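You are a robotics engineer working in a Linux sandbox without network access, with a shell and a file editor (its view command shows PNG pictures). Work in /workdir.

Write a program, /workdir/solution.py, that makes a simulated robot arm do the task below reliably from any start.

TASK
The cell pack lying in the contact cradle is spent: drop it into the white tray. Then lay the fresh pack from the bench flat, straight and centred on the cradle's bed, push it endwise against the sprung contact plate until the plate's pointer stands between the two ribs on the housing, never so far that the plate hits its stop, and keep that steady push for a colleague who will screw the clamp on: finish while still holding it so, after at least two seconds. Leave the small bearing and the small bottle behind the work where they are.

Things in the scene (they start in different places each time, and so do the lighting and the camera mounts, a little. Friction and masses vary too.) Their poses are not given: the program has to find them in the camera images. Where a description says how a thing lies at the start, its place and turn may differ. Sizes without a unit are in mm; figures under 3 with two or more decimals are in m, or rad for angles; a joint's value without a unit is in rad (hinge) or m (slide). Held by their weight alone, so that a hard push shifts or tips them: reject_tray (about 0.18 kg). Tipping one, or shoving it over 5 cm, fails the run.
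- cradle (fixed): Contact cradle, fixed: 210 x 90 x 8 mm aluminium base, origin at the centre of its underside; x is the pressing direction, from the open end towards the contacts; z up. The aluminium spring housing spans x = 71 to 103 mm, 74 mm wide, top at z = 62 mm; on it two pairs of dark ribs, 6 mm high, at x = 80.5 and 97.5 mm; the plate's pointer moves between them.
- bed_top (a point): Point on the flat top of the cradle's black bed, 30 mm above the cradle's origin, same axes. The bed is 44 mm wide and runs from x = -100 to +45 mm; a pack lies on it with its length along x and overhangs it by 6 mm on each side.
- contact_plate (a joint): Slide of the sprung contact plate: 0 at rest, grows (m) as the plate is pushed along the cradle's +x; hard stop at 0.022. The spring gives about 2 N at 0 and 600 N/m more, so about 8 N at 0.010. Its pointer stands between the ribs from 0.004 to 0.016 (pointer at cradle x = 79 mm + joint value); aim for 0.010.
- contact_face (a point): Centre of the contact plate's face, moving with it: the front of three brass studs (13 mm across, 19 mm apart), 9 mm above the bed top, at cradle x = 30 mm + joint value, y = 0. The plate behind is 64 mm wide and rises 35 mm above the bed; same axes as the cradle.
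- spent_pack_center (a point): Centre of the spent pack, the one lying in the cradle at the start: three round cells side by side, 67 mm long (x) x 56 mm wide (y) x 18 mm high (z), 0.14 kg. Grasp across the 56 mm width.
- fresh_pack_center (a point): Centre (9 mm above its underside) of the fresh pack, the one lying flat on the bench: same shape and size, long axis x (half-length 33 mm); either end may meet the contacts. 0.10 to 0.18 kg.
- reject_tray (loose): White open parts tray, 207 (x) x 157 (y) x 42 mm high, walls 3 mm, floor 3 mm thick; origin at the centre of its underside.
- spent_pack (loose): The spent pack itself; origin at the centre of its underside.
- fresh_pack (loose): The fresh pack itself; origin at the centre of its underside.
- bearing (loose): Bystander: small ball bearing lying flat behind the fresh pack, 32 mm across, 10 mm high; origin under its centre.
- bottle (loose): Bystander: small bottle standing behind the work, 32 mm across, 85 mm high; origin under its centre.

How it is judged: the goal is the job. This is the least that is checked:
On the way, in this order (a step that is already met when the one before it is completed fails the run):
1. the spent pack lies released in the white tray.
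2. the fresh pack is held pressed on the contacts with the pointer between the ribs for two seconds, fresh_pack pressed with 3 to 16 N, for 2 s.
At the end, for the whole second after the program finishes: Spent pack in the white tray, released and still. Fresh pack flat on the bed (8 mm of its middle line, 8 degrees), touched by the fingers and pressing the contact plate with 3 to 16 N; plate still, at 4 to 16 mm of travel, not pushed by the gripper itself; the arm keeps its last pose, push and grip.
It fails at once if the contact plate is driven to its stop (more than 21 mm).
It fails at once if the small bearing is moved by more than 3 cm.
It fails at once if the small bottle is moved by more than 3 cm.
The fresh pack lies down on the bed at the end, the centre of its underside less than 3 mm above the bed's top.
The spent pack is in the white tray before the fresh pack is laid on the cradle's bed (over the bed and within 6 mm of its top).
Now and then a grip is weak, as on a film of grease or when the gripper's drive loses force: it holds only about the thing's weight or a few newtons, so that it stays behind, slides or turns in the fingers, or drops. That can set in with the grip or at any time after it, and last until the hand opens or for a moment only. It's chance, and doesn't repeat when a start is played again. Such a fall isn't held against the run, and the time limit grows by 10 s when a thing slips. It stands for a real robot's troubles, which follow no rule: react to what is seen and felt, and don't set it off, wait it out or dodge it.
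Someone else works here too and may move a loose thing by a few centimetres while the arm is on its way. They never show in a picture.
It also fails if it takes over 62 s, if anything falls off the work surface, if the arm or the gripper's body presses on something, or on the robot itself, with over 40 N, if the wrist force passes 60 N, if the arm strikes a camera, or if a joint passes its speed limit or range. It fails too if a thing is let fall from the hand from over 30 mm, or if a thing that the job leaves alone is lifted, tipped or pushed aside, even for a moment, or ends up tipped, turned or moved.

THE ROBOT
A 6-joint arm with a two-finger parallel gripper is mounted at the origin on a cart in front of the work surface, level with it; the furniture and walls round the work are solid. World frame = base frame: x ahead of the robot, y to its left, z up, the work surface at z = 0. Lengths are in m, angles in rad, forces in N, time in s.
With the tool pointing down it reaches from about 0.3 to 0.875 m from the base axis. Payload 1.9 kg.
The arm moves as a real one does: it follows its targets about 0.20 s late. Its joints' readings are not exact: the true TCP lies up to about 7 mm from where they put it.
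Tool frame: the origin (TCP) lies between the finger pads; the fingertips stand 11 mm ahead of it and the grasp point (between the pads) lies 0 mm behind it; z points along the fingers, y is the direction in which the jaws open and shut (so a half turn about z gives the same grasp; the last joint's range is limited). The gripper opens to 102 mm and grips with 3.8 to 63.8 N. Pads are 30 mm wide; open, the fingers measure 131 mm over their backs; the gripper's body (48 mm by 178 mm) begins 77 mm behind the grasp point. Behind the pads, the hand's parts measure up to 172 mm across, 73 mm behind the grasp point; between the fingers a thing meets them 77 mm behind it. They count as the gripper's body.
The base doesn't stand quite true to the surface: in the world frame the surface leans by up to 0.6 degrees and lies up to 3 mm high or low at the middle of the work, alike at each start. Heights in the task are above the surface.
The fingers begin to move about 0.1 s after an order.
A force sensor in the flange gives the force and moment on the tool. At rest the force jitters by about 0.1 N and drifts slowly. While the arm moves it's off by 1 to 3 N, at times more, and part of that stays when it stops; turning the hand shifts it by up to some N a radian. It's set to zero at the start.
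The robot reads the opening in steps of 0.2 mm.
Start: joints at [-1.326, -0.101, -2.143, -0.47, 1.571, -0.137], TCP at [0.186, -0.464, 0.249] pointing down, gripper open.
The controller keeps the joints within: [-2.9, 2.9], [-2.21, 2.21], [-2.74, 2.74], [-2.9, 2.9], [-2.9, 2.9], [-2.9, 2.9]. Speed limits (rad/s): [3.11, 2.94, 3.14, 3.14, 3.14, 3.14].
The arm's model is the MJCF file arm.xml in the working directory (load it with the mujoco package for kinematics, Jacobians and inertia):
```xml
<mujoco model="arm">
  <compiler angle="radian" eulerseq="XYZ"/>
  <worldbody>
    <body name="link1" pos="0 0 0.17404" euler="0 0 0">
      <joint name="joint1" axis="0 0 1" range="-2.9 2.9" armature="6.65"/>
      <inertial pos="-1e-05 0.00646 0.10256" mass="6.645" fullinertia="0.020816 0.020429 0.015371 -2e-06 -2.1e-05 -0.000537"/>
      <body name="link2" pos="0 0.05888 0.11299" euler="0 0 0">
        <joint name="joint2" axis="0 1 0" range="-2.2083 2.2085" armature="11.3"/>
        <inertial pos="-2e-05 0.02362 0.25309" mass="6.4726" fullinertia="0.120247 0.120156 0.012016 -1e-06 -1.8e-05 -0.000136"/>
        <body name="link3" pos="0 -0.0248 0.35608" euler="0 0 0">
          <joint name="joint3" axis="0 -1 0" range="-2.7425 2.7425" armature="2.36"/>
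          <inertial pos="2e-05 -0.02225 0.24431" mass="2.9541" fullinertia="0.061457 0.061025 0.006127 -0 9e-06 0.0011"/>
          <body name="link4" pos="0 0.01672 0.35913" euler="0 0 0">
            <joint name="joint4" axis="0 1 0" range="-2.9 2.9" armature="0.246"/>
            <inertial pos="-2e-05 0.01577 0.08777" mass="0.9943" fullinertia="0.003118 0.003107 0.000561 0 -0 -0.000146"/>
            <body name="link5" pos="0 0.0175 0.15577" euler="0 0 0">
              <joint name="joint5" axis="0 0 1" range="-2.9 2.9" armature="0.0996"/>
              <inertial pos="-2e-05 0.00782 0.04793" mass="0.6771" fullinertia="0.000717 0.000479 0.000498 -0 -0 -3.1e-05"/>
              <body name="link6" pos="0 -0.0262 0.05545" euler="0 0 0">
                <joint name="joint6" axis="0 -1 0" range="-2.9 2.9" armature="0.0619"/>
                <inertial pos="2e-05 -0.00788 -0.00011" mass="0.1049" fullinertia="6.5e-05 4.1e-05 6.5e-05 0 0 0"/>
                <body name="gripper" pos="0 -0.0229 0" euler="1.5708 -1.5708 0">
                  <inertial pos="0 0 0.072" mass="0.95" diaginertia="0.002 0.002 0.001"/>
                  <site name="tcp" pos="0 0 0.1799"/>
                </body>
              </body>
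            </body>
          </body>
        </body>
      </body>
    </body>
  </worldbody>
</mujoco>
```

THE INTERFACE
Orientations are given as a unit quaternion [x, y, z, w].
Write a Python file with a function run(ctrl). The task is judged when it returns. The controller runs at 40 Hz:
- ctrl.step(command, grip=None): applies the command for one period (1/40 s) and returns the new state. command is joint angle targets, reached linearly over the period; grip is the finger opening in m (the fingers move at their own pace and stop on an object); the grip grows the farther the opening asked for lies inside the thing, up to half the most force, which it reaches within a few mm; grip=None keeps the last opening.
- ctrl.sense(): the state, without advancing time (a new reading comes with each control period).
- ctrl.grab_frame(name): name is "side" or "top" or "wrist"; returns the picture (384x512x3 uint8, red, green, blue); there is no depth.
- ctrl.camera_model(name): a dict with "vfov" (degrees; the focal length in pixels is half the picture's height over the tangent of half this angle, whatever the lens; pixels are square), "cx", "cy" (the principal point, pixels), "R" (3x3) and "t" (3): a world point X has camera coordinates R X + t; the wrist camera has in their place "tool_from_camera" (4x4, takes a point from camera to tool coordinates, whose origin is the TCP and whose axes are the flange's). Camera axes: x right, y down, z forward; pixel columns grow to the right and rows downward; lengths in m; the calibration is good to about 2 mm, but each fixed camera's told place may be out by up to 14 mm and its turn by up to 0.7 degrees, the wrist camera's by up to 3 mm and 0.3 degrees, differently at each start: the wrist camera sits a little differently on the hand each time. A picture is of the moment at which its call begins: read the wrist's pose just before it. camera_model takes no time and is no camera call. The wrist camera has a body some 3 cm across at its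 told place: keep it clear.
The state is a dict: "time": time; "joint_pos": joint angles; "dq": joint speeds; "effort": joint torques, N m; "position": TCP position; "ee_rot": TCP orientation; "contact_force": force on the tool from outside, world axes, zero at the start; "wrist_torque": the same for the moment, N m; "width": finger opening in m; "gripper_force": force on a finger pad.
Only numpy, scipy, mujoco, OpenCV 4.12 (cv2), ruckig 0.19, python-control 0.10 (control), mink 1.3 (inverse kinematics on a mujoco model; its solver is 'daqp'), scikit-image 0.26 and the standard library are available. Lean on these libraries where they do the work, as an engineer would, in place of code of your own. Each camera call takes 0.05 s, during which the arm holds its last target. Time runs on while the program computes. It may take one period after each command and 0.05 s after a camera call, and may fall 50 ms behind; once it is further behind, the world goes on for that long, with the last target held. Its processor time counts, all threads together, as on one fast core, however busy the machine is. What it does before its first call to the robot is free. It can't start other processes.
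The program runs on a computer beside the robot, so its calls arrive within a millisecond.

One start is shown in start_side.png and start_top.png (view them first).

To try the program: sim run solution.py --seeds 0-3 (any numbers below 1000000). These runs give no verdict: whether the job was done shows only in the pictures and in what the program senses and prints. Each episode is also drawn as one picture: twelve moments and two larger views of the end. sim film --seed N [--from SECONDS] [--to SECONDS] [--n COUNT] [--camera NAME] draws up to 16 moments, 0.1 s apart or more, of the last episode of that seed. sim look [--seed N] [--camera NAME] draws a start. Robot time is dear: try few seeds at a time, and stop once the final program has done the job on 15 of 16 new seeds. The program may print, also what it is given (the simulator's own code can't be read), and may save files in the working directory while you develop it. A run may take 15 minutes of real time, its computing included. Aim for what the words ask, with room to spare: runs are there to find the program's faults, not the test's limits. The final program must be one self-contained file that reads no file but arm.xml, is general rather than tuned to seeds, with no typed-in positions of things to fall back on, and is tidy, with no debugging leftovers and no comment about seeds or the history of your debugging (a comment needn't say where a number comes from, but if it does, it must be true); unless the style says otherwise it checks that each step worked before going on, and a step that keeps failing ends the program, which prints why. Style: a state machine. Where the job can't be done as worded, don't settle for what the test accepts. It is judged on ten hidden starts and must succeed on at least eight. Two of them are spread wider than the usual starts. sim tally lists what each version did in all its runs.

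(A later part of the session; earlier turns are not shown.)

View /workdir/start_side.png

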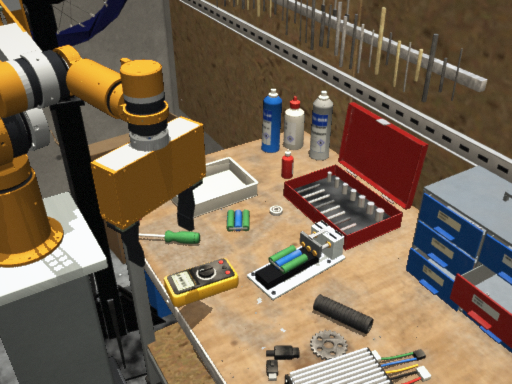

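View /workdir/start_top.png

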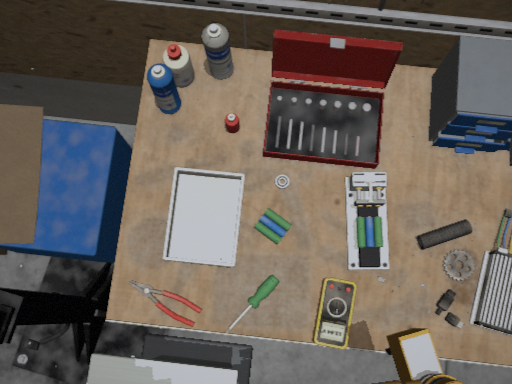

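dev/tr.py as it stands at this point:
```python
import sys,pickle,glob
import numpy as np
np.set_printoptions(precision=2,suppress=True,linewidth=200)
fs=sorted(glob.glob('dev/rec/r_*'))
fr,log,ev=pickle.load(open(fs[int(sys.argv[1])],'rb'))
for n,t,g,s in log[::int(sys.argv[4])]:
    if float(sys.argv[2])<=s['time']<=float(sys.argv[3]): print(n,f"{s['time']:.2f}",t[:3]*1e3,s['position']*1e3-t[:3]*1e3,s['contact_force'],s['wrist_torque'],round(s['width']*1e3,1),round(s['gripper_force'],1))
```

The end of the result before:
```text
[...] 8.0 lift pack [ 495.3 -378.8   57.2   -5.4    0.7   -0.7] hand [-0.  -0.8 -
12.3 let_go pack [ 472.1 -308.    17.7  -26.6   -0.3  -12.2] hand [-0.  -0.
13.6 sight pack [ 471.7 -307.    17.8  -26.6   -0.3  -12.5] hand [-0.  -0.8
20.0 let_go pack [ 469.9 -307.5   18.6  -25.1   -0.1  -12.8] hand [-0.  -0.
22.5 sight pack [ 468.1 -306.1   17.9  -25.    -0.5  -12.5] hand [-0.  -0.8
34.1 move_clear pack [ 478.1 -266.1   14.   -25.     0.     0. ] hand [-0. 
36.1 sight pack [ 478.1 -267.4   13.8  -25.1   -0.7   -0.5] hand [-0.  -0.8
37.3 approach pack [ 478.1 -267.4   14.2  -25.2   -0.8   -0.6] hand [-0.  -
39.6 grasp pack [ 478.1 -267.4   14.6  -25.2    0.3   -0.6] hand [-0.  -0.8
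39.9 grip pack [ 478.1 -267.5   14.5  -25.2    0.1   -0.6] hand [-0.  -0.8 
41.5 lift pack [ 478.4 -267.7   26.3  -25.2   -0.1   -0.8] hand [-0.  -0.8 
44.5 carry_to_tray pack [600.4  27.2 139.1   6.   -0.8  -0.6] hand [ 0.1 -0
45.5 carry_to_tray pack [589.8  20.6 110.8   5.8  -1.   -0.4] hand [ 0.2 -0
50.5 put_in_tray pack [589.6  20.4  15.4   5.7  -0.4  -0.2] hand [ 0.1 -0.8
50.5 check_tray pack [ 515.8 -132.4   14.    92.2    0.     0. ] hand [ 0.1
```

View /workdir/pics/film_25_15.png

```bash
cd /workdir; python dev/tr.py -1 13.6 20.2 6 | cut -c1-140; echo; python dev/tr.py -1 22.5 34.2 12 | cut -c1-140; cat solution.py
```

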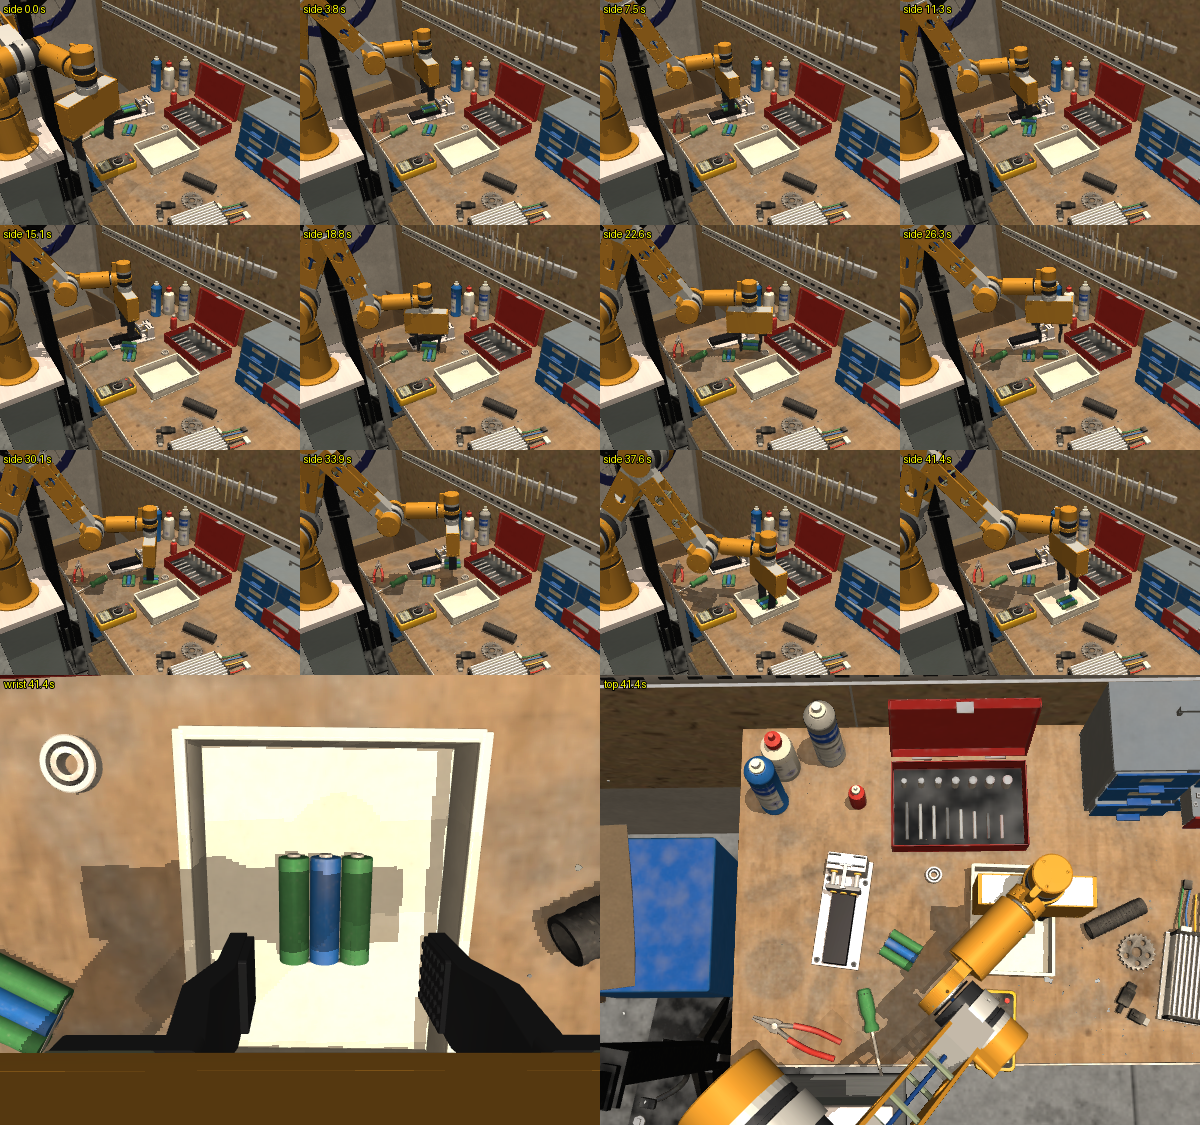

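```text
move_clear 13.72 [ 472.41 -307.33  115.  ] [-0.07 -0.21 -0.02] [2.13 0.07 0.39] [ 0.01 -0.1   0.02] 68.0 0.0
move_clear 13.87 [ 472.73 -306.58  115.  ] [-0.29 -0.74  0.01] [ 2.21 -0.02  0.15] [ 0.02 -0.09  0.01] 76.6 0.0
move_clear 14.02 [ 473.58 -304.57  115.  ] [-0.88 -2.06 -0.02] [ 2.19  0.77 -0.97] [ 0.01 -0.1   0.01] 77.1 0.0
move_clear 14.17 [ 474.92 -301.44  115.  ] [-1.47 -3.47 -0.01] [ 2.67  0.89 -0.25] [ 0.04 -0.08 -0.01] 77.1 0.0
move_clear 14.32 [ 476.35 -298.07  115.  ] [-1.73 -4.08 -0.  ] [ 2.12  1.37 -1.3 ] [ 0.06 -0.11  0.01] 77.1 0.0
move_clear 14.47 [ 477.79 -294.69  115.  ] [-1.77 -4.19  0.  ] [ 2.5   2.18 -0.13] [ 0.1  -0.11  0.02] 77.1 0.0
move_clear 14.62 [ 479.23 -291.31  115.  ] [-1.77 -4.23  0.01] [ 1.55  1.18 -0.33] [ 0.12 -0.11  0.04] 77.1 0.0
move_clear 14.77 [ 480.57 -288.15  115.  ] [-1.69 -4.    0.01] [ 3.4   3.28 -0.97] [ 0.13 -0.1   0.06] 77.1 0.0
move_clear 14.92 [ 481.45 -286.09  115.  ] [-1.22 -2.92  0.01] [1.26 3.01 0.02] [ 0.16 -0.09  0.07] 77.1 0.0
move_clear 15.07 [ 481.79 -285.29  115.  ] [-0.58 -1.43  0.02] [1.4  4.32 1.03] [ 0.19 -0.1   0.09] 77.1 0.0
move_clear 15.22 [ 481.8  -285.25  115.  ] [-0.11 -0.33  0.03] [1.97 4.68 0.5 ] [ 0.22 -0.1   0.1 ] 77.1 0.0
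move_clear 15.37 [ 481.8  -285.25  115.  ] [-0.01 -0.07  0.01] [ 1.7   4.42 -0.13] [ 0.23 -0.09  0.1 ] 77.1 0.0
move_clear 15.52 [ 481.8  -285.25  115.  ] [-0.02 -0.05 -0.01] [ 1.86  4.25 -0.02] [ 0.2  -0.07  0.09] 77.1 0.0
move_clear 15.67 [ 481.8  -285.25  112.92] [-0.   -0.05  2.09] [1.59 4.55 0.12] [ 0.21 -0.08  0.08] 77.1 0.0
move_clear 15.82 [ 481.8  -285.25   97.13] [ 0.71 -0.61 16.85] [1.42 5.03 0.93] [ 0.21 -0.07  0.08] 77.1 0.0
move_clear 15.97 [ 481.8  -285.25   75.07] [ 0.82 -0.54 25.8 ] [ 2.55  4.68 -0.04] [ 0.21 -0.1   0.11] 77.1 0.0
move_clear 16.12 [ 481.8  -285.25   62.73] [-0.09  0.16 17.11] [ 3.15  5.77 -0.07] [ 0.22 -0.1   0.12] 77.1 0.0
move_clear 16.27 [ 481.8  -285.25   61.92] [-0.95  0.81  3.28] [ 1.71  4.17 -0.82] [ 0.21 -0.1   0.1 ] 77.1 0.0
move_clear 16.42 [ 481.8  -285.25   61.92] [-0.1   0.15  1.14] [ 1.91  4.99 -0.26] [ 0.23 -0.1   0.11] 77.1 0.0
move_clear 16.57 [ 481.8  -285.25   61.92] [ 0.39 -0.21  1.36] [ 1.99  5.18 -0.14] [ 0.23 -0.09  0.1 ] 77.1 0.0
move_clear 16.72 [ 481.8  -285.25   61.91] [ 0.28 -0.12  0.74] [2.28 5.12 0.03] [ 0.23 -0.08  0.1 ] 77.1 0.0
move_clear 16.87 [ 481.8  -285.25   59.98] [ 0.21 -0.07  2.22] [1.89 4.61 0.53] [ 0.21 -0.08  0.1 ] 77.1 0.0
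move_clear 17.02 [ 481.8  -285.25   55.52] [ 0.29 -0.16  5.08] [1.7  5.08 0.62] [ 0.22 -0.08  0.09] 77.1 0.0
move_clear 17.17 [ 481.8  -285.25   51.02] [ 0.08 -0.    5.37] [2.1  5.14 0.33] [ 0.22 -0.1   0.1 ] 77.1 0.0
move_clear 17.32 [ 481.8  -285.25   46.52] [-0.05  0.09  5.3 ] [1.7  4.89 1.05] [ 0.22 -0.08  0.09] 77.1 0.0
move_clear 17.47 [ 481.8  -285.25   42.02] [-0.16  0.19  5.32] [1.86 5.34 0.53] [ 0.2 -0.1  0.1] 77.1 0.0
move_clear 17.62 [ 481.8  -285.25   37.52] [-0.37  0.34  5.21] [ 1.46  4.88 -0.15] [ 0.21 -0.08  0.1 ] 77.1 0.0
move_clear 17.77 [ 481.8  -285.25   33.02] [-0.42  0.39  5.19] [2.01 5.34 0.73] [ 0.22 -0.09  0.09] 77.1 0.0
move_clear 17.92 [ 481.8  -285.25   28.52] [-0.14  0.17  5.44] [1.89 4.59 0.62] [ 0.21 -0.09  0.09] 77.1 0.0
move_clear 18.07 [ 481.8  -285.25   24.02] [-0.04  0.09  5.53] [1.33 5.25 1.13] [ 0.22 -0.1   0.1 ] 77.1 0.0
move_clear 18.22 [ 481.8  -285.25   20.96] [-0.02  0.06  4.15] [ 2.02  4.46 -0.26] [ 0.22 -0.07  0.09] 77.1 0.0
move_clear 18.37 [ 481.8  -285.25   20.72] [-0.19  0.21  0.99] [2.14 5.07 0.29] [ 0.23 -0.09  0.1 ] 77.1 0.0
move_clear 18.52 [ 481.8  -285.25   19.48] [0.07 0.01 1.55] [1.96 5.49 0.66] [ 0.22 -0.09  0.1 ] 77.1 0.0
move_clear 18.67 [ 481.8  -285.25   18.83] [ 0.17 -0.07  1.27] [2.13 5.3  0.94] [ 0.21 -0.09  0.09] 77.1 0.0
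move_clear 18.82 [ 481.8  -285.25   18.83] [-0.02  0.07  0.2 ] [1.39 4.87 0.7 ] [ 0.21 -0.08  0.09] 77.1 0.0
move_clear 18.97 [ 481.8  -285.25   18.83] [0.04 0.01 0.12] [1.57 5.24 0.31] [ 0.25 -0.06  0.1 ] 65.8 31.9
move_clear 19.12 [ 481.8  -285.25   18.97] [ 0.06  0.01 -0.02] [1.6  5.35 0.93] [ 0.26 -0.02  0.09] 65.8 23.9
move_clear 19.27 [ 481.8  -285.25   26.92] [ 0.09 -0.04 -7.79] [ 1.73  5.14 -0.24] [ 0.23 -0.1   0.1 ] 66.2 4.5
move_clear 19.42 [ 481.8  -285.25   52.19] [ -0.27   0.24 -26.87] [ 2.8   5.49 -1.65] [ 0.24 -0.14  0.11] 66.0 4.5
move_clear 19.57 [ 481.8  -285.25   80.64] [  0.07  -0.02 -33.58] [ 3.59  6.02 -2.12] [ 0.24 -0.08  0.1 ] 47.2 0.0
let_go 19.72 [ 481.8  -285.25   80.64] [ 1.93 -1.43 -6.29] [2.   3.31 1.18] [ 0.23 -0.09  0.1 ] 56.8 0.0
let_go 19.87 [ 481.8  -285.25   80.64] [ 0.76 -0.53 -0.89] [ 2.35  5.29 -0.08] [ 0.25 -0.09  0.12] 67.5 0.0
let_go 20.02 [ 481.8  -285.25   80.64] [-0.37  0.34 -2.04] [ 2.61  5.51 -0.36] [ 0.24 -0.11  0.12] 68.0 0.0

move_clear 22.67 [ 470.23 -306.77  115.  ] [-0.    0.08 -0.03] [ 1.72  0.7  -0.79] [ 0.04 -0.1  -0.01] 68.0 0.0
move_clear 22.97 [ 470.88 -305.    115.  ] [-0.66 -1.72 -0.03] [1.65 1.04 0.75] [ 0.05 -0.07 -0.  ] 76.9 0.0
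move_clear 23.27 [ 472.64 -300.2   115.  ] [-1.4  -4.27 -0.29] [ 1.54 -0.72  1.73] [-0.   -0.06  0.01] 77.1 0.0
move_clear 23.57 [ 474.51 -295.11  115.  ] [-1.66 -4.23 -0.55] [-0.22 -2.08  0.33] [-0.03  0.01  0.02] 77.1 0.0
move_clear 23.87 [ 476.04 -290.96  115.  ] [-1.33 -3.43 -0.54] [-0.57 -0.01 -0.05] [0.01 0.06 0.02] 77.1 0.0
move_clear 24.17 [ 476.34 -290.15  115.  ] [-0.57 -1.4  -0.52] [-2.38  0.08  0.82] [0.01 0.11 0.05] 77.1 0.0
move_clear 24.47 [ 476.34 -290.15  115.  ] [-0.19 -0.42 -0.18] [-2.96  0.38 -0.2 ] [0.03 0.12 0.07] 77.1 0.0
move_clear 24.77 [ 476.34 -290.15  100.68] [ 0.56 -0.47 13.96] [-2.17  0.41  0.8 ] [0.05 0.11 0.05] 77.1 0.0
move_clear 25.07 [ 476.34 -290.15   63.6 ] [ 0.07 -0.03 19.69] [-1.65  0.45  0.08] [0.04 0.09 0.04] 77.1 0.0
move_clear 25.37 [ 476.34 -290.15   61.92] [-0.29  0.26  1.05] [-3.37  0.62  0.27] [0.03 0.14 0.07] 77.1 0.0
move_clear 25.67 [ 476.34 -290.15   61.92] [ 0.29 -0.2   0.86] [-3.08  0.65  0.47] [0.04 0.12 0.06] 77.1 0.0
move_clear 25.97 [ 476.34 -290.15   56.27] [ 0.29 -0.2   4.82] [-2.23  0.83  0.82] [0.05 0.1  0.04] 77.1 0.0
move_clear 26.27 [ 476.34 -290.15   47.27] [-0.03  0.06  5.3 ] [-2.56  0.66  0.44] [0.06 0.11 0.05] 77.1 0.0
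move_clear 26.57 [ 476.34 -290.15   38.27] [-0.32  0.29  5.25] [-2.59  1.33  0.4 ] [0.06 0.11 0.06] 77.1 0.0
move_clear 26.87 [ 476.34 -290.15   29.27] [-0.19  0.19  5.4 ] [-1.69  0.75  0.88] [0.07 0.09 0.04] 77.1 0.0
move_clear 27.17 [ 476.34 -290.15   21.18] [-0.03  0.05  4.66] [-2.49  0.38  0.72] [0.06 0.13 0.07] 77.1 0.0
move_clear 27.47 [ 476.34 -290.15   19.75] [-0.01  0.03  1.37] [-2.21  0.79  0.3 ] [0.04 0.1  0.05] 77.1 0.0
move_clear 27.77 [ 476.34 -290.15   18.87] [-0.02  0.05  0.3 ] [-2.26  0.98  0.27] [0.05 0.09 0.06] 77.1 0.0
move_clear 28.07 [ 476.34 -290.15   18.89] [0.02 0.02 0.07] [-2.42  0.92  0.69] [0.11 0.15 0.05] 66.0 31.9
move_clear 28.37 [ 476.34 -290.15   46.91] [ -0.37   0.33 -23.79] [-2.2   0.61 -2.61] [0.05 0.08 0.06] 66.0 31.9
move_clear 28.67 [ 476.34 -290.15  106.42] [  0.4   -0.27 -33.68] [-3.35  0.18 -0.97] [0.06 0.11 0.07] 66.0 31.9
move_clear 28.97 [ 476.45 -289.71  115.  ] [ 0.86 -1.16 -2.24] [-1.67 -0.12 -1.49] [0.04 0.1  0.06] 66.0 31.9
move_clear 29.27 [ 483.8  -260.28  115.  ] [ -5.32 -20.72  -1.23] [-2.16  0.46 -1.32] [-0.03  0.1   0.07] 66.0 31.9
move_clear 29.57 [ 486.34 -250.15  115.  ] [-0.57 -3.13 -0.02] [-2.87  0.87 -2.02] [0.08 0.1  0.07] 66.0 31.9
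move_clear 29.87 [ 486.34 -250.15  112.92] [-0.24 -0.58  1.89] [-2.73 -0.03 -1.02] [0.04 0.12 0.07] 66.0 31.9
move_clear 30.17 [ 486.34 -250.15   74.69] [ 0.82 -0.72 26.24] [-3.35 -0.01 -1.34] [0.08 0.12 0.07] 66.0 31.9
move_clear 30.47 [ 486.34 -250.15   31.5 ] [ 0.05 -0.17 25.76] [-2.01  1.   -1.16] [0.07 0.09 0.05] 66.0 31.9
move_clear 30.77 [ 486.34 -250.15   24.16] [-1.71  1.04  1.11] [-3.23  0.95 -0.77] [0.08 0.1  0.06] 66.0 31.9
move_clear 31.07 [ 486.34 -250.15   24.16] [ 0.38 -0.26  1.25] [-2.21  0.53 -0.9 ] [0.07 0.1  0.06] 66.0 31.9
move_clear 31.37 [ 486.34 -250.15   24.15] [ 0.1  -0.    0.22] [-2.79  0.52 -0.78] [0.07 0.1  0.07] 66.0 31.9
move_clear 31.67 [ 486.34 -250.15   22.58] [0.08 0.01 1.1 ] [-2.57  0.83 -0.27] [0.08 0.09 0.06] 66.0 31.9
move_clear 31.97 [ 486.34 -250.15   20.78] [0.01 0.06 1.07] [-2.57  0.37 -0.61] [0.05 0.1  0.05] 66.0 31.9
move_clear 32.27 [ 486.34 -250.15   18.98] [0.03 0.03 1.12] [-2.42  0.3  -0.63] [0.07 0.11 0.06] 66.0 31.9
move_clear 32.57 [ 486.34 -250.15   19.69] [ 0.34 -0.18 -1.01] [-3.65  1.65  4.1 ] [0.26 0.4  0.06] 66.0 31.9
move_clear 32.87 [ 486.34 -250.15   19.69] [ 0.41 -0.24 -0.24] [-2.83  0.23 -0.95] [0.05 0.11 0.07] 66.0 31.9
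move_clear 33.17 [ 486.34 -250.15   19.69] [ 0.32 -0.18  0.23] [-2.79  0.14  0.21] [0.02 0.11 0.07] 76.7 0.0
move_clear 33.47 [ 486.34 -250.15   27.78] [-0.14  0.14 -7.82] [-2.51  0.   -0.53] [0.   0.1  0.07] 77.1 0.0
move_clear 33.77 [ 486.34 -250.15   86.65] [ -0.54   0.4  -39.1 ] [-3.08 -0.41 -0.55] [0.03 0.12 0.07] 77.1 0.0
move_clear 34.07 [ 486.34 -250.15  114.98] [  0.94  -0.6  -11.07] [-3.39 -0.37 -0.01] [0.04 0.11 0.06] 77.1 0.0
"""Swap the cell pack in the contact cradle and hold the fresh one on the contacts.

A state machine (Job) drives the arm (Arm) from what it sees (View).  The top camera
gives the rough layout; all precise work is measured with the wrist camera, by fitting
the outlines of simple models to the picture.

A thing's pose is [x, y, z, yaw, pitch, roll] in the world frame; a pack's origin is its
centre.  The hand always points down, so its pose is [x, y, z, yaw].
"""
import itertools
from collections import Counter, deque

import cv2
import mink
import mujoco
import numpy as np
from ruckig import InputParameter, Ruckig, Trajectory
from scipy.ndimage import map_coordinates
from scipy.optimize import approx_fprime
from scipy.spatial.transform import Rotation

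DT = 1 / 40

# Sizes (m)
CELL_RADIUS = 0.0091
CELL_PITCH = 0.0186
PACK_HALF_LENGTH = 0.0335
PACK_WIDTH = 0.056
BED_TOP = 0.030
CONTACT_X = 0.030           # the studs' face at rest, in the cradle's frame
FINGERTIP = 0.011           # below the TCP
TRAY_FLOOR = 0.003
TRAY_INSIDE = np.array([0.1005, 0.0755, 0.042])

# Handling (m, s, N)
TRAVEL_Z = 0.115            # TCP height at which hand and pack clear the bottle and the cradle
SEARCH_Z = 0.22
PEEK_RISE = 0.034           # TCP above a pack's centre for the last look before grasping
GRASP_RISE = 0.005          # TCP above a pack's centre when grasping: the tips clear the bench
TEST_LIFT = 0.012
OPEN, SHUT = 0.068, 0.044
LAY_GAP = 0.009             # between pack and studs when the pack is laid down
TARGET_TRAVEL = 0.010
TRAVEL_TOLERANCE = 0.001
MAX_CREEP = 0.0007          # of the plate during the hold
HOLD_TIME = 2.6
MIN_GRIP_FORCE = 24.0
TOUCH_FORCE = 3.5
BUMP_FORCE = 5.0
PUSH_FORCE = (3.0, 16.0)
BED_FORCE = (1.0, 2.5)      # how hard the pack should bear on the bed while it slides
YIELD_RATE = 0.0002         # m/s per N outside that range
PUSH_SPEED = 0.015
MAX_ROLL = np.radians(15)   # a pack leaning more than this is first laid flat
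MAX_VISITS = 12             # a state entered more often than this keeps failing

# Speed (m/s) and acceleration (m/s^2)
FAST, CARRY, NEAR, SLOW = (0.5, 1.5), (0.3, 0.8), (0.15, 0.8), (0.03, 0.3)
FEEL = (0.009, 0.2)         # wherever a fingertip may meet something hard
CREEP = (0.006, 0.2)        # for setting a pack down


class Failure(Exception):
    """The job cannot go on."""


class Dropped(Exception):
    """The pack has left the fingers."""


# ------------------------------------------------------------------------------ geometry

def place(pose, points):
    """Points of a thing's own frame, in the world."""
    return Rotation.from_euler("ZYX", pose[3:]).apply(points) + pose[:3]


def relative(frame, pose):
    """A pose as seen from another pose."""
    back = Rotation.from_euler("ZYX", frame[3:]).inv()
    turn = back * Rotation.from_euler("ZYX", pose[3:])
    return np.r_[back.apply(pose[:3] - frame[:3]), turn.as_euler("ZYX")]


def compose(frame, pose):
    """The inverse of relative()."""
    turn = Rotation.from_euler("ZYX", frame[3:]) * Rotation.from_euler("ZYX", pose[3:])
    return np.r_[place(frame, pose[:3]), turn.as_euler("ZYX")]


def level(position, yaw):
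    return np.r_[position, yaw, 0.0, 0.0]


def nearest_half_turn(yaw, reference):
    """yaw or its reverse, whichever is nearer to the reference."""
    return reference + (yaw - reference + np.pi / 2) % np.pi - np.pi / 2


def gap(a, b):
    """Horizontal distance."""
    return np.linalg.norm(a[:2] - b[:2])


def box(xs, ys, zs):
    """All points with the given coordinates (mm)."""
    return np.array(list(itertools.product(xs, ys, zs))) / 1000


RING = np.exp(2j * np.pi * np.arange(32) / 32)


def cell(y):
    """A cell's coloured skin, which on the end faces stops at the top of the metal terminals."""
    return np.array([(end * (0.0325 if p.imag > 0.003 else 0.029), y + p.real, p.imag)
                     for end in (-1, 1) for p in CELL_RADIUS * RING])


def screw(x, y):
    return np.array([(x + 4.5 * p.real, y + 4.5 * p.imag, z) for z in (8, 11) for p in RING]) / 1000


# A model is a list of convex parts, topmost first.  Each has the colour cue that is higher
# inside its outline than outside, or None if it only hides what is beneath it.
GREEN, BLUE, DARK, PALE = range(4)
PACK = [
    *[(box((28 * end, 33 * end), (y - 6.5, y + 6.5), (-2, 4.5)), None)    # beside the terminals
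      for end in (-1, 1) for y in (-28, -9.3, 9.3, 28)],
    (cell(0), BLUE), (cell(-CELL_PITCH), GREEN), (cell(CELL_PITCH), GREEN),
]
PACK_SKIN = np.vstack([cell(-CELL_PITCH), cell(CELL_PITCH)])
CRADLE = [
    *[(box((x - 1, x + 1), (12 * s, 35 * s), (62, 68)), DARK)       # ribs
      for x in (80.5, 97.5) for s in (-1, 1)],
    (box((71, 103), (-37, 37), (8, 62)), None),                     # housing
    (box((30, 71), (-32, 32), (30, 66)), None),                     # plate and guide rods
    (box((-100, 45), (-22, 22), (8, 30)), DARK),                    # bed
    *[(screw(x, y), DARK) for x in (-95, 62) for y in (-36, 36)],
    (box((-105, 105), (-45, 45), (0, 8)), PALE),                    # base
]
PLATE_EDGE = (33, 65)       # x and z (mm) of the top edge of the plate's face, at rest
TRAY = [(box((-103.5, 103.5), (-78.5, 78.5), (0, 42)), PALE)]

# How far each coordinate of a pose may stray from its first guess at little cost in a fit
FREE = np.array([0.05, 0.05, 0.05, 1.0, 0.3, 0.3])
STANDING = np.array([0.05, 0.05, 0.01, 1.0, 0.002, 0.002])
LEVEL = np.array([0.05, 0.05, 0.0003, 1.0, 0.001, 0.001])

# Fit quality needed to follow a known thing, to find one from close by, and to stop trying
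MIN_QUALITY, FIND_QUALITY, GOOD_QUALITY = 0.5, 0.65, 0.75


def underside(pack):
    """Height of a pack's lowest point."""
    return place(pack, PACK_SKIN)[:, 2].min()


# -------------------------------------------------------------------------------- vision

def robust_step(jacobian, misses, strays, slack, tolerance):
    """Gauss-Newton step with Cauchy weights and a prior; also returns the misses that remain."""
< truncated lines 245-751 >
...      """How far down the open hand can go over the pack before a finger meets something."""
        sides = np.outer((-1, 1), 1000 * opening / 2 + np.array([0, 8, 16])).ravel()
        tips = place(np.r_[self.above_pack(0.0, turn, shift), 0, 0], box(range(-16, 17, 8), sides, (0,)))
        return self.obstacle_tops(tips).max() + FINGERTIP

    def pack_awkward(self):
        return self.lowest_hand(OPEN) > self.grasp_height() or abs(self.pack[5]) > MAX_ROLL

    def roomiest_grasp(self):
        """Turn, shift and jaw span of the least obstructed grasp, preferring central ones by the ends."""
        def cost(grasp):
            turn, shift, span = grasp
            blocked = [max(0.0, self.lowest_hand(span + play, turn, shift + aside) - self.grasp_height())
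                       for play, aside in ((0.01, 0.0), (0.016, -0.003), (0.016, 0.003))]
            return 10 * blocked[0] + sum(blocked[1:]) + abs(shift) / 5 + (0.005 if turn == 0 else 0.0)

        return min(((turn, shift, span) for shift in np.arange(-4, 5) * 0.006
                    for turn, span in ((np.pi / 2, 2 * PACK_HALF_LENGTH), (0.0, PACK_WIDTH))), key=cost)

    def free_spot(self):
        """A place on the bench near the pack, and towards the middle of the work, with room round it."""
        spots = self.pack[:3] + box(range(-120, 121, 10), range(-120, 121, 10), (0,))
        room = np.outer((0.02, 0.04, 0.06), np.c_[RING.real, RING.imag, 0 * RING.real]).reshape(-1, 3)
        tops = self.obstacle_tops((spots[:, None] + room).reshape(-1, 3))
        crowding = np.isfinite(tops).reshape(len(spots), -1).sum(axis=1)
        middle = (self.tray + self.cradle) / 2
        return spots[np.argmin(crowding + [gap(s, self.pack) + gap(s, middle) / 2 for s in spots])]

    def lined_up(self, along, across):
        x, y, _, yaw = relative(np.r_[self.arm.target, 0, 0], self.pack)[:4]
        return (abs(x) < along and abs(y - self.jaw_centre) < across
                and abs(nearest_half_turn(yaw, 0)) < np.radians(6))

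    def set_down(self, surface, rebound=0.0):
        """Lower the held pack until it is felt to rest on a surface at about the given height."""
        arm = self.arm
        contact = arm.state["position"][2] - (underside(self.pack) - surface)
        if arm.target[2] > contact + 0.007:
            arm.move_to_height(contact + 0.005, NEAR)
            arm.wait(0.2)
        return arm.lower_until(contact - 0.006, CREEP, TOUCH_FORCE, rebound)

    def loads(self, samples):
        """Forces on the held pack: against the push, and upward."""
        x, y, z = self.arm.force(samples) - self.free_force
        return -x * np.cos(self.cradle[3]) - y * np.sin(self.cradle[3]), z

    def glide_step(self, advance):
        """One period along the bed, the hand yielding in height so the pack bears only lightly."""
        bearing = self.loads(3)[1]
        x, y, z, yaw = self.arm.target
        z += (bearing - np.clip(bearing, *BED_FORCE)) * YIELD_RATE * DT
        z = np.clip(z, self.bed_z - 0.0005, self.bed_z + 0.001)
        self.arm.step([x + advance * np.cos(self.cradle[3]), y + advance * np.sin(self.cradle[3]), z, yaw])

    def glide(self, distance, speed):
        """Slide the pack along the bed and come to rest; returns False if the push grew too hard."""
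        steps = int(abs(distance) / speed / DT) + 1
        for advance in [distance / steps] * steps + [0.0] * round(0.5 / DT):
            self.glide_step(advance)
            if distance > 0 and self.loads(3)[0] > PUSH_FORCE[1]:
                return False
        return True

    # ---- states: finding things

    def survey(self):
        view = self.arm.look("top")
        found = view.packs(BED_TOP + CELL_RADIUS)
        if len(found) < 2:
            return self.recover("fewer than two packs seen", self.survey)
        turns = np.radians([base + d for base in (0, 180) for d in range(-12, 13, 3)])
        fits = [view.locate(CRADLE, level([*p[:2], 0], p[3]), 0.051, 0.003, turns, LEVEL) for p in found]
        cradled = int(np.argmax([quality for _, quality in fits]))
        self.cradle, cradle_quality = fits[cradled]
        self.cradle[3] = (self.cradle[3] + np.pi) % (2 * np.pi) - np.pi
        self.tray, tray_quality = view.tray()
        if min(cradle_quality, tray_quality) < 0.35:
            return self.recover("cradle or tray not recognised", self.survey)
        spent = found.pop(cradled)
        fresh = min(found, key=lambda p: gap(p, (self.tray + self.cradle) / 2))
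        self.packs = {"spent": spent, "fresh": view.at_height(fresh, CELL_RADIUS)}
        return self.measure_cradle

    def measure_cradle(self):
        """See the cradle from close by; its shift also corrects the top camera's other finds."""
        arm, rough = self.arm, self.cradle
        arm.step(grip=OPEN)
        arm.move(np.r_[rough[:2], TRAVEL_Z + 0.02, rough[3]], FAST)
        if not self.look_round(self.find_cradle):
            return self.recover("cradle not recognised from close by", self.measure_cradle)
        for pose in (self.tray, self.packs["fresh"]):
            pose[:3] += self.cradle[:3] - rough[:3]
        return self.sight

    def after_drop(self):
        hand = self.arm.state["position"]
        surface = max(self.cradle[2], min(self.obstacle_tops(hand[None])[0], self.cradle[2] + BED_TOP))
        self.pack = level([*hand[:2], surface + CELL_RADIUS], self.pack[3])
        return self.let_go

    def find_lost_pack(self):
        """Look from higher up, and failing that, with the top camera and the arm out of its way."""
        arm = self.arm
        self.pack[2] = self.cradle[2] + 2 * CELL_RADIUS
        arm.rise()
        arm.move(np.r_[self.pack[:2], SEARCH_Z, arm.target[3]], FAST)
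        if self.see_pack(arm.look()):
            return self.sight
        arm.move(self.park, FAST)
        rough = self.pick_out(arm.look("top"))
        if rough is None:
            raise Failure(f"the {self.current} pack is nowhere to be seen")
        self.pack = rough
        return self.sight

    # ---- states: picking up

    def sight(self):
        """Stand over the pack, lined up with it, and decide how to take it."""
        arm = self.arm
        arm.rise()
        arm.move(self.above_pack(TRAVEL_Z), FAST)
        if not self.see_pack(arm.look()):
            return self.recover("not where it was", self.find_lost_pack)
        if not self.lined_up(0.012, 0.012):
            return self.sight
        if self.current == "spent" and gap(self.pack, self.tray) < 0.15:
            self.see_tray(arm.look())
            if self.pack_in_tray():
                return self.check_tray
        if self.pack_awkward():
            return self.recover("no room for the fingers beside it", self.move_clear)
        return self.approach

    def approach(self):
        """Bring the fingertips just above the pack and make sure it is still there."""
        z = max(self.peek_height(), self.lowest_hand(OPEN + 0.008) + 0.004)
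        self.arm.move(self.above_pack(z), NEAR)
        if not (self.see_pack(self.arm.look()) and self.lined_up(0.006, 0.006)):
            return self.recover("moved during the approach", self.sight)
        return self.grasp

    def grasp(self):
        """Lower the open fingers round the pack."""
        arm = self.arm
        arm.move(self.above_pack(arm.target[2]), NEAR)
        z = self.grasp_height()
        arm.reach_down(z, self.lowest_hand(OPEN + 0.008))
        if not (self.see_pack(arm.look()) and self.lined_up(0.006, 0.006)):
            return self.recover("not between the fingers", self.sight)
        if arm.target[2] > z + 0.005:
            return self.recover("a finger is blocked", self.move_clear)
        return self.grip

    def grip(self):
        arm = self.arm
        arm.set_fingers(SHUT)
        view = arm.look()
        if not (arm.grip_firm() and self.see_pack(view)):
            return self.recover("no firm grip", self.let_go)
        self.gripped = self.in_hand = relative(view.hand, self.pack)
        self.jaw_centre = self.in_hand[1]
        arm.holding = True
        return self.lift

    def lift(self):
        """Lift a little and see that the pack comes along; put it back if the grip fails."""
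        arm = self.arm
        surface = underside(self.pack)
        arm.move_to_height(arm.target[2] + TEST_LIFT, NEAR)
        if self.see_held_pack(arm.look()) and arm.grip_firm() and not self.slipped():
            if self.current == "fresh" and self.pack_over_bed():
                return self.align
            if not arm.move_to_height(TRAVEL_Z, CARRY, stop=lambda: not arm.grip_firm(), settle=False):
                return self.carry_to_tray if self.current == "spent" else self.carry_to_cradle
            arm.halt()
            self.see_held_pack(arm.look())
        self.set_down(surface)
        self.pack[2] = surface + CELL_RADIUS
        return self.recover("weak grip on lifting", self.let_go)

    def let_go(self):
        """Open the hand on a pack that rests on something, to take it afresh."""
        arm = self.arm
        arm.set_fingers(OPEN)
        if not self.see_pack(arm.look()):
            return self.recover("not seen under the hand", self.find_lost_pack)
        between_fingers = (self.lined_up(0.03, 0.004) and arm.target[2] < self.peek_height()
                           and not self.pack_awkward())
        return self.grasp if between_fingers and not self.pack_in_tray() else self.sight

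    def move_clear(self):
        """Take an awkwardly lying pack wherever the fingers fit and lay it flat where there is room."""
        arm = self.arm
        turn, shift, span = self.roomiest_grasp()
        opening = span + 0.010
        clear = self.lowest_hand(opening + 0.01, turn, shift)
        arm.rise()
        arm.step(grip=opening)
        arm.move(self.above_pack(TRAVEL_Z, turn, shift), FAST)
        arm.move_to_height(max(self.peek_height(), clear + 0.004), NEAR)
        arm.reach_down(self.grasp_height(), clear)
        arm.set_fingers(SHUT)
        if arm.grip_firm(span):
            arm.holding = True
            spot, start = self.free_spot(), arm.target[:3]
            arm.rise()
            arm.move(arm.target + np.r_[(spot - self.pack[:3])[:2], 0, 0], CARRY)
            self.pack[:3] += arm.target[:3] - start
            self.set_down(self.cradle[2], rebound=0.001)
            self.pack = level([*spot[:2], self.cradle[2] + CELL_RADIUS], self.pack[3])
        arm.set_fingers(opening)
        arm.rise()
        arm.step(grip=OPEN)
        return self.sight

    # ---- states: the spent pack

    def carry_to_tray(self):
        arm = self.arm
        yaw = nearest_half_turn(self.tray[3], self.cradle[3])
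        arm.move(self.hand_for(level(self.tray[:3], yaw), TRAVEL_Z), CARRY)
        if not self.look_round(lambda view: self.see_held_pack(view) and self.see_tray(view)):
            return self.recover("pack or tray not recognised", self.carry_to_tray)
        return self.put_in_tray if gap(self.pack, self.tray) < 0.012 else self.carry_to_tray

    def put_in_tray(self):
        arm, floor = self.arm, self.tray[2] + TRAY_FLOOR
        self.set_down(floor, rebound=0.001)
        if self.see_held_pack(arm.look()) and underside(self.pack) > floor + 0.015:
            return self.recover("tray floor not reached", self.carry_to_tray)
        arm.set_fingers(OPEN)
        self.pack[2] = floor + CELL_RADIUS
        arm.move_to_height(TRAVEL_Z, CARRY)
        return self.check_tray

    def check_tray(self):
        view = self.arm.look()
        if not self.see_pack(view):
            return self.recover("not seen in the tray", self.find_lost_pack)
        self.see_tray(view)
        if not self.pack_in_tray():
            return self.recover("not in the tray", self.sight)
        self.current = "fresh"
        return self.sight

    # ---- states: the fresh pack

    def carry_to_cradle(self):
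        self.arm.move(self.hand_for(self.seat(-LAY_GAP), TRAVEL_Z), CARRY)
        if self.see_pack_on_bed() is None:
            return self.recover("pack or cradle not recognised", self.carry_to_cradle)
        return self.align

    def align(self):
        """Hold the pack just above the bed, straight and centred."""
        arm = self.arm
        goal = self.hand_for(self.seat(-LAY_GAP)) + [0, 0, self.pack_tilt() + 0.004, 0]
        if gap(goal, arm.target) > 0.004:
            arm.move(np.r_[goal[:2], arm.target[2], goal[3]], NEAR)
        arm.move(goal, NEAR)
        offset = self.see_pack_on_bed()
        if offset is None:
            return self.recover("pack or cradle not recognised", self.carry_to_cradle)
        true = gap(offset, [-LAY_GAP, 0]) < 0.0015 and abs(offset[3]) < np.radians(1.5)
        return self.lay if true else self.align

    def lay(self):
        self.arm.wait(0.1)
        self.free_force = self.arm.force(8)
        touched = self.set_down(self.seat(-LAY_GAP)[2] - CELL_RADIUS)
        offset = self.see_pack_on_bed()
        if not (touched and self.held_true(offset)):
            return self.recover("not lying true on the bed", self.let_go)
        self.gripped, self.bed_z = self.in_hand, self.arm.target[2]
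        return self.push

    def push(self):
        """Advance in short strokes, looking after each, until the pointer stands midway."""
        if not self.glide(min(TARGET_TRAVEL - self.travel(), 0.013), PUSH_SPEED):
            return self.recover("push too hard", self.back_off)
        offset = self.see_pack_on_bed(pressed=True)
        if not self.held_true(offset):
            return self.recover("slipped during the push", self.back_off)
        return self.hold if abs(offset[0] - TARGET_TRAVEL) < TRAVEL_TOLERANCE else self.push

    def hold(self):
        arm = self.arm
        until, travel = arm.state["time"] + HOLD_TIME, self.travel()
        while arm.state["time"] < until:
            for _ in range(6):
                self.glide_step(0.0)
            offset, (push, _) = self.see_pack_on_bed(pressed=True), self.loads(6)
            if not self.held_true(offset) or abs(offset[0] - travel) > MAX_CREEP:
                return self.recover("slipped during the hold", self.back_off)
            if not PUSH_FORCE[0] < push < PUSH_FORCE[1]:
                return self.recover(f"push reads {push:.1f} N", self.back_off)
        print(f"Done at {arm.state['time']:.1f} s: plate at {offset[0] * 1000:.1f} mm, "
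              f"push {push:.1f} N, pack {offset[1] * 1000:.1f} mm and "
              f"{np.degrees(offset[3]):.1f} degrees off the middle line.")
        return None

    def back_off(self):
        """Unload the spring before the fingers open, or it would shoot the pack off the bed."""
        self.glide(min(0.0, -LAY_GAP - self.travel()), 2 * PUSH_SPEED)
        return self.let_go


def run(ctrl):
    model = mujoco.MjModel.from_xml_path("arm.xml")
    try:
        Job(Arm(ctrl, model)).run()
    except Failure as reason:
        print(f"Stopped: {reason}")
```

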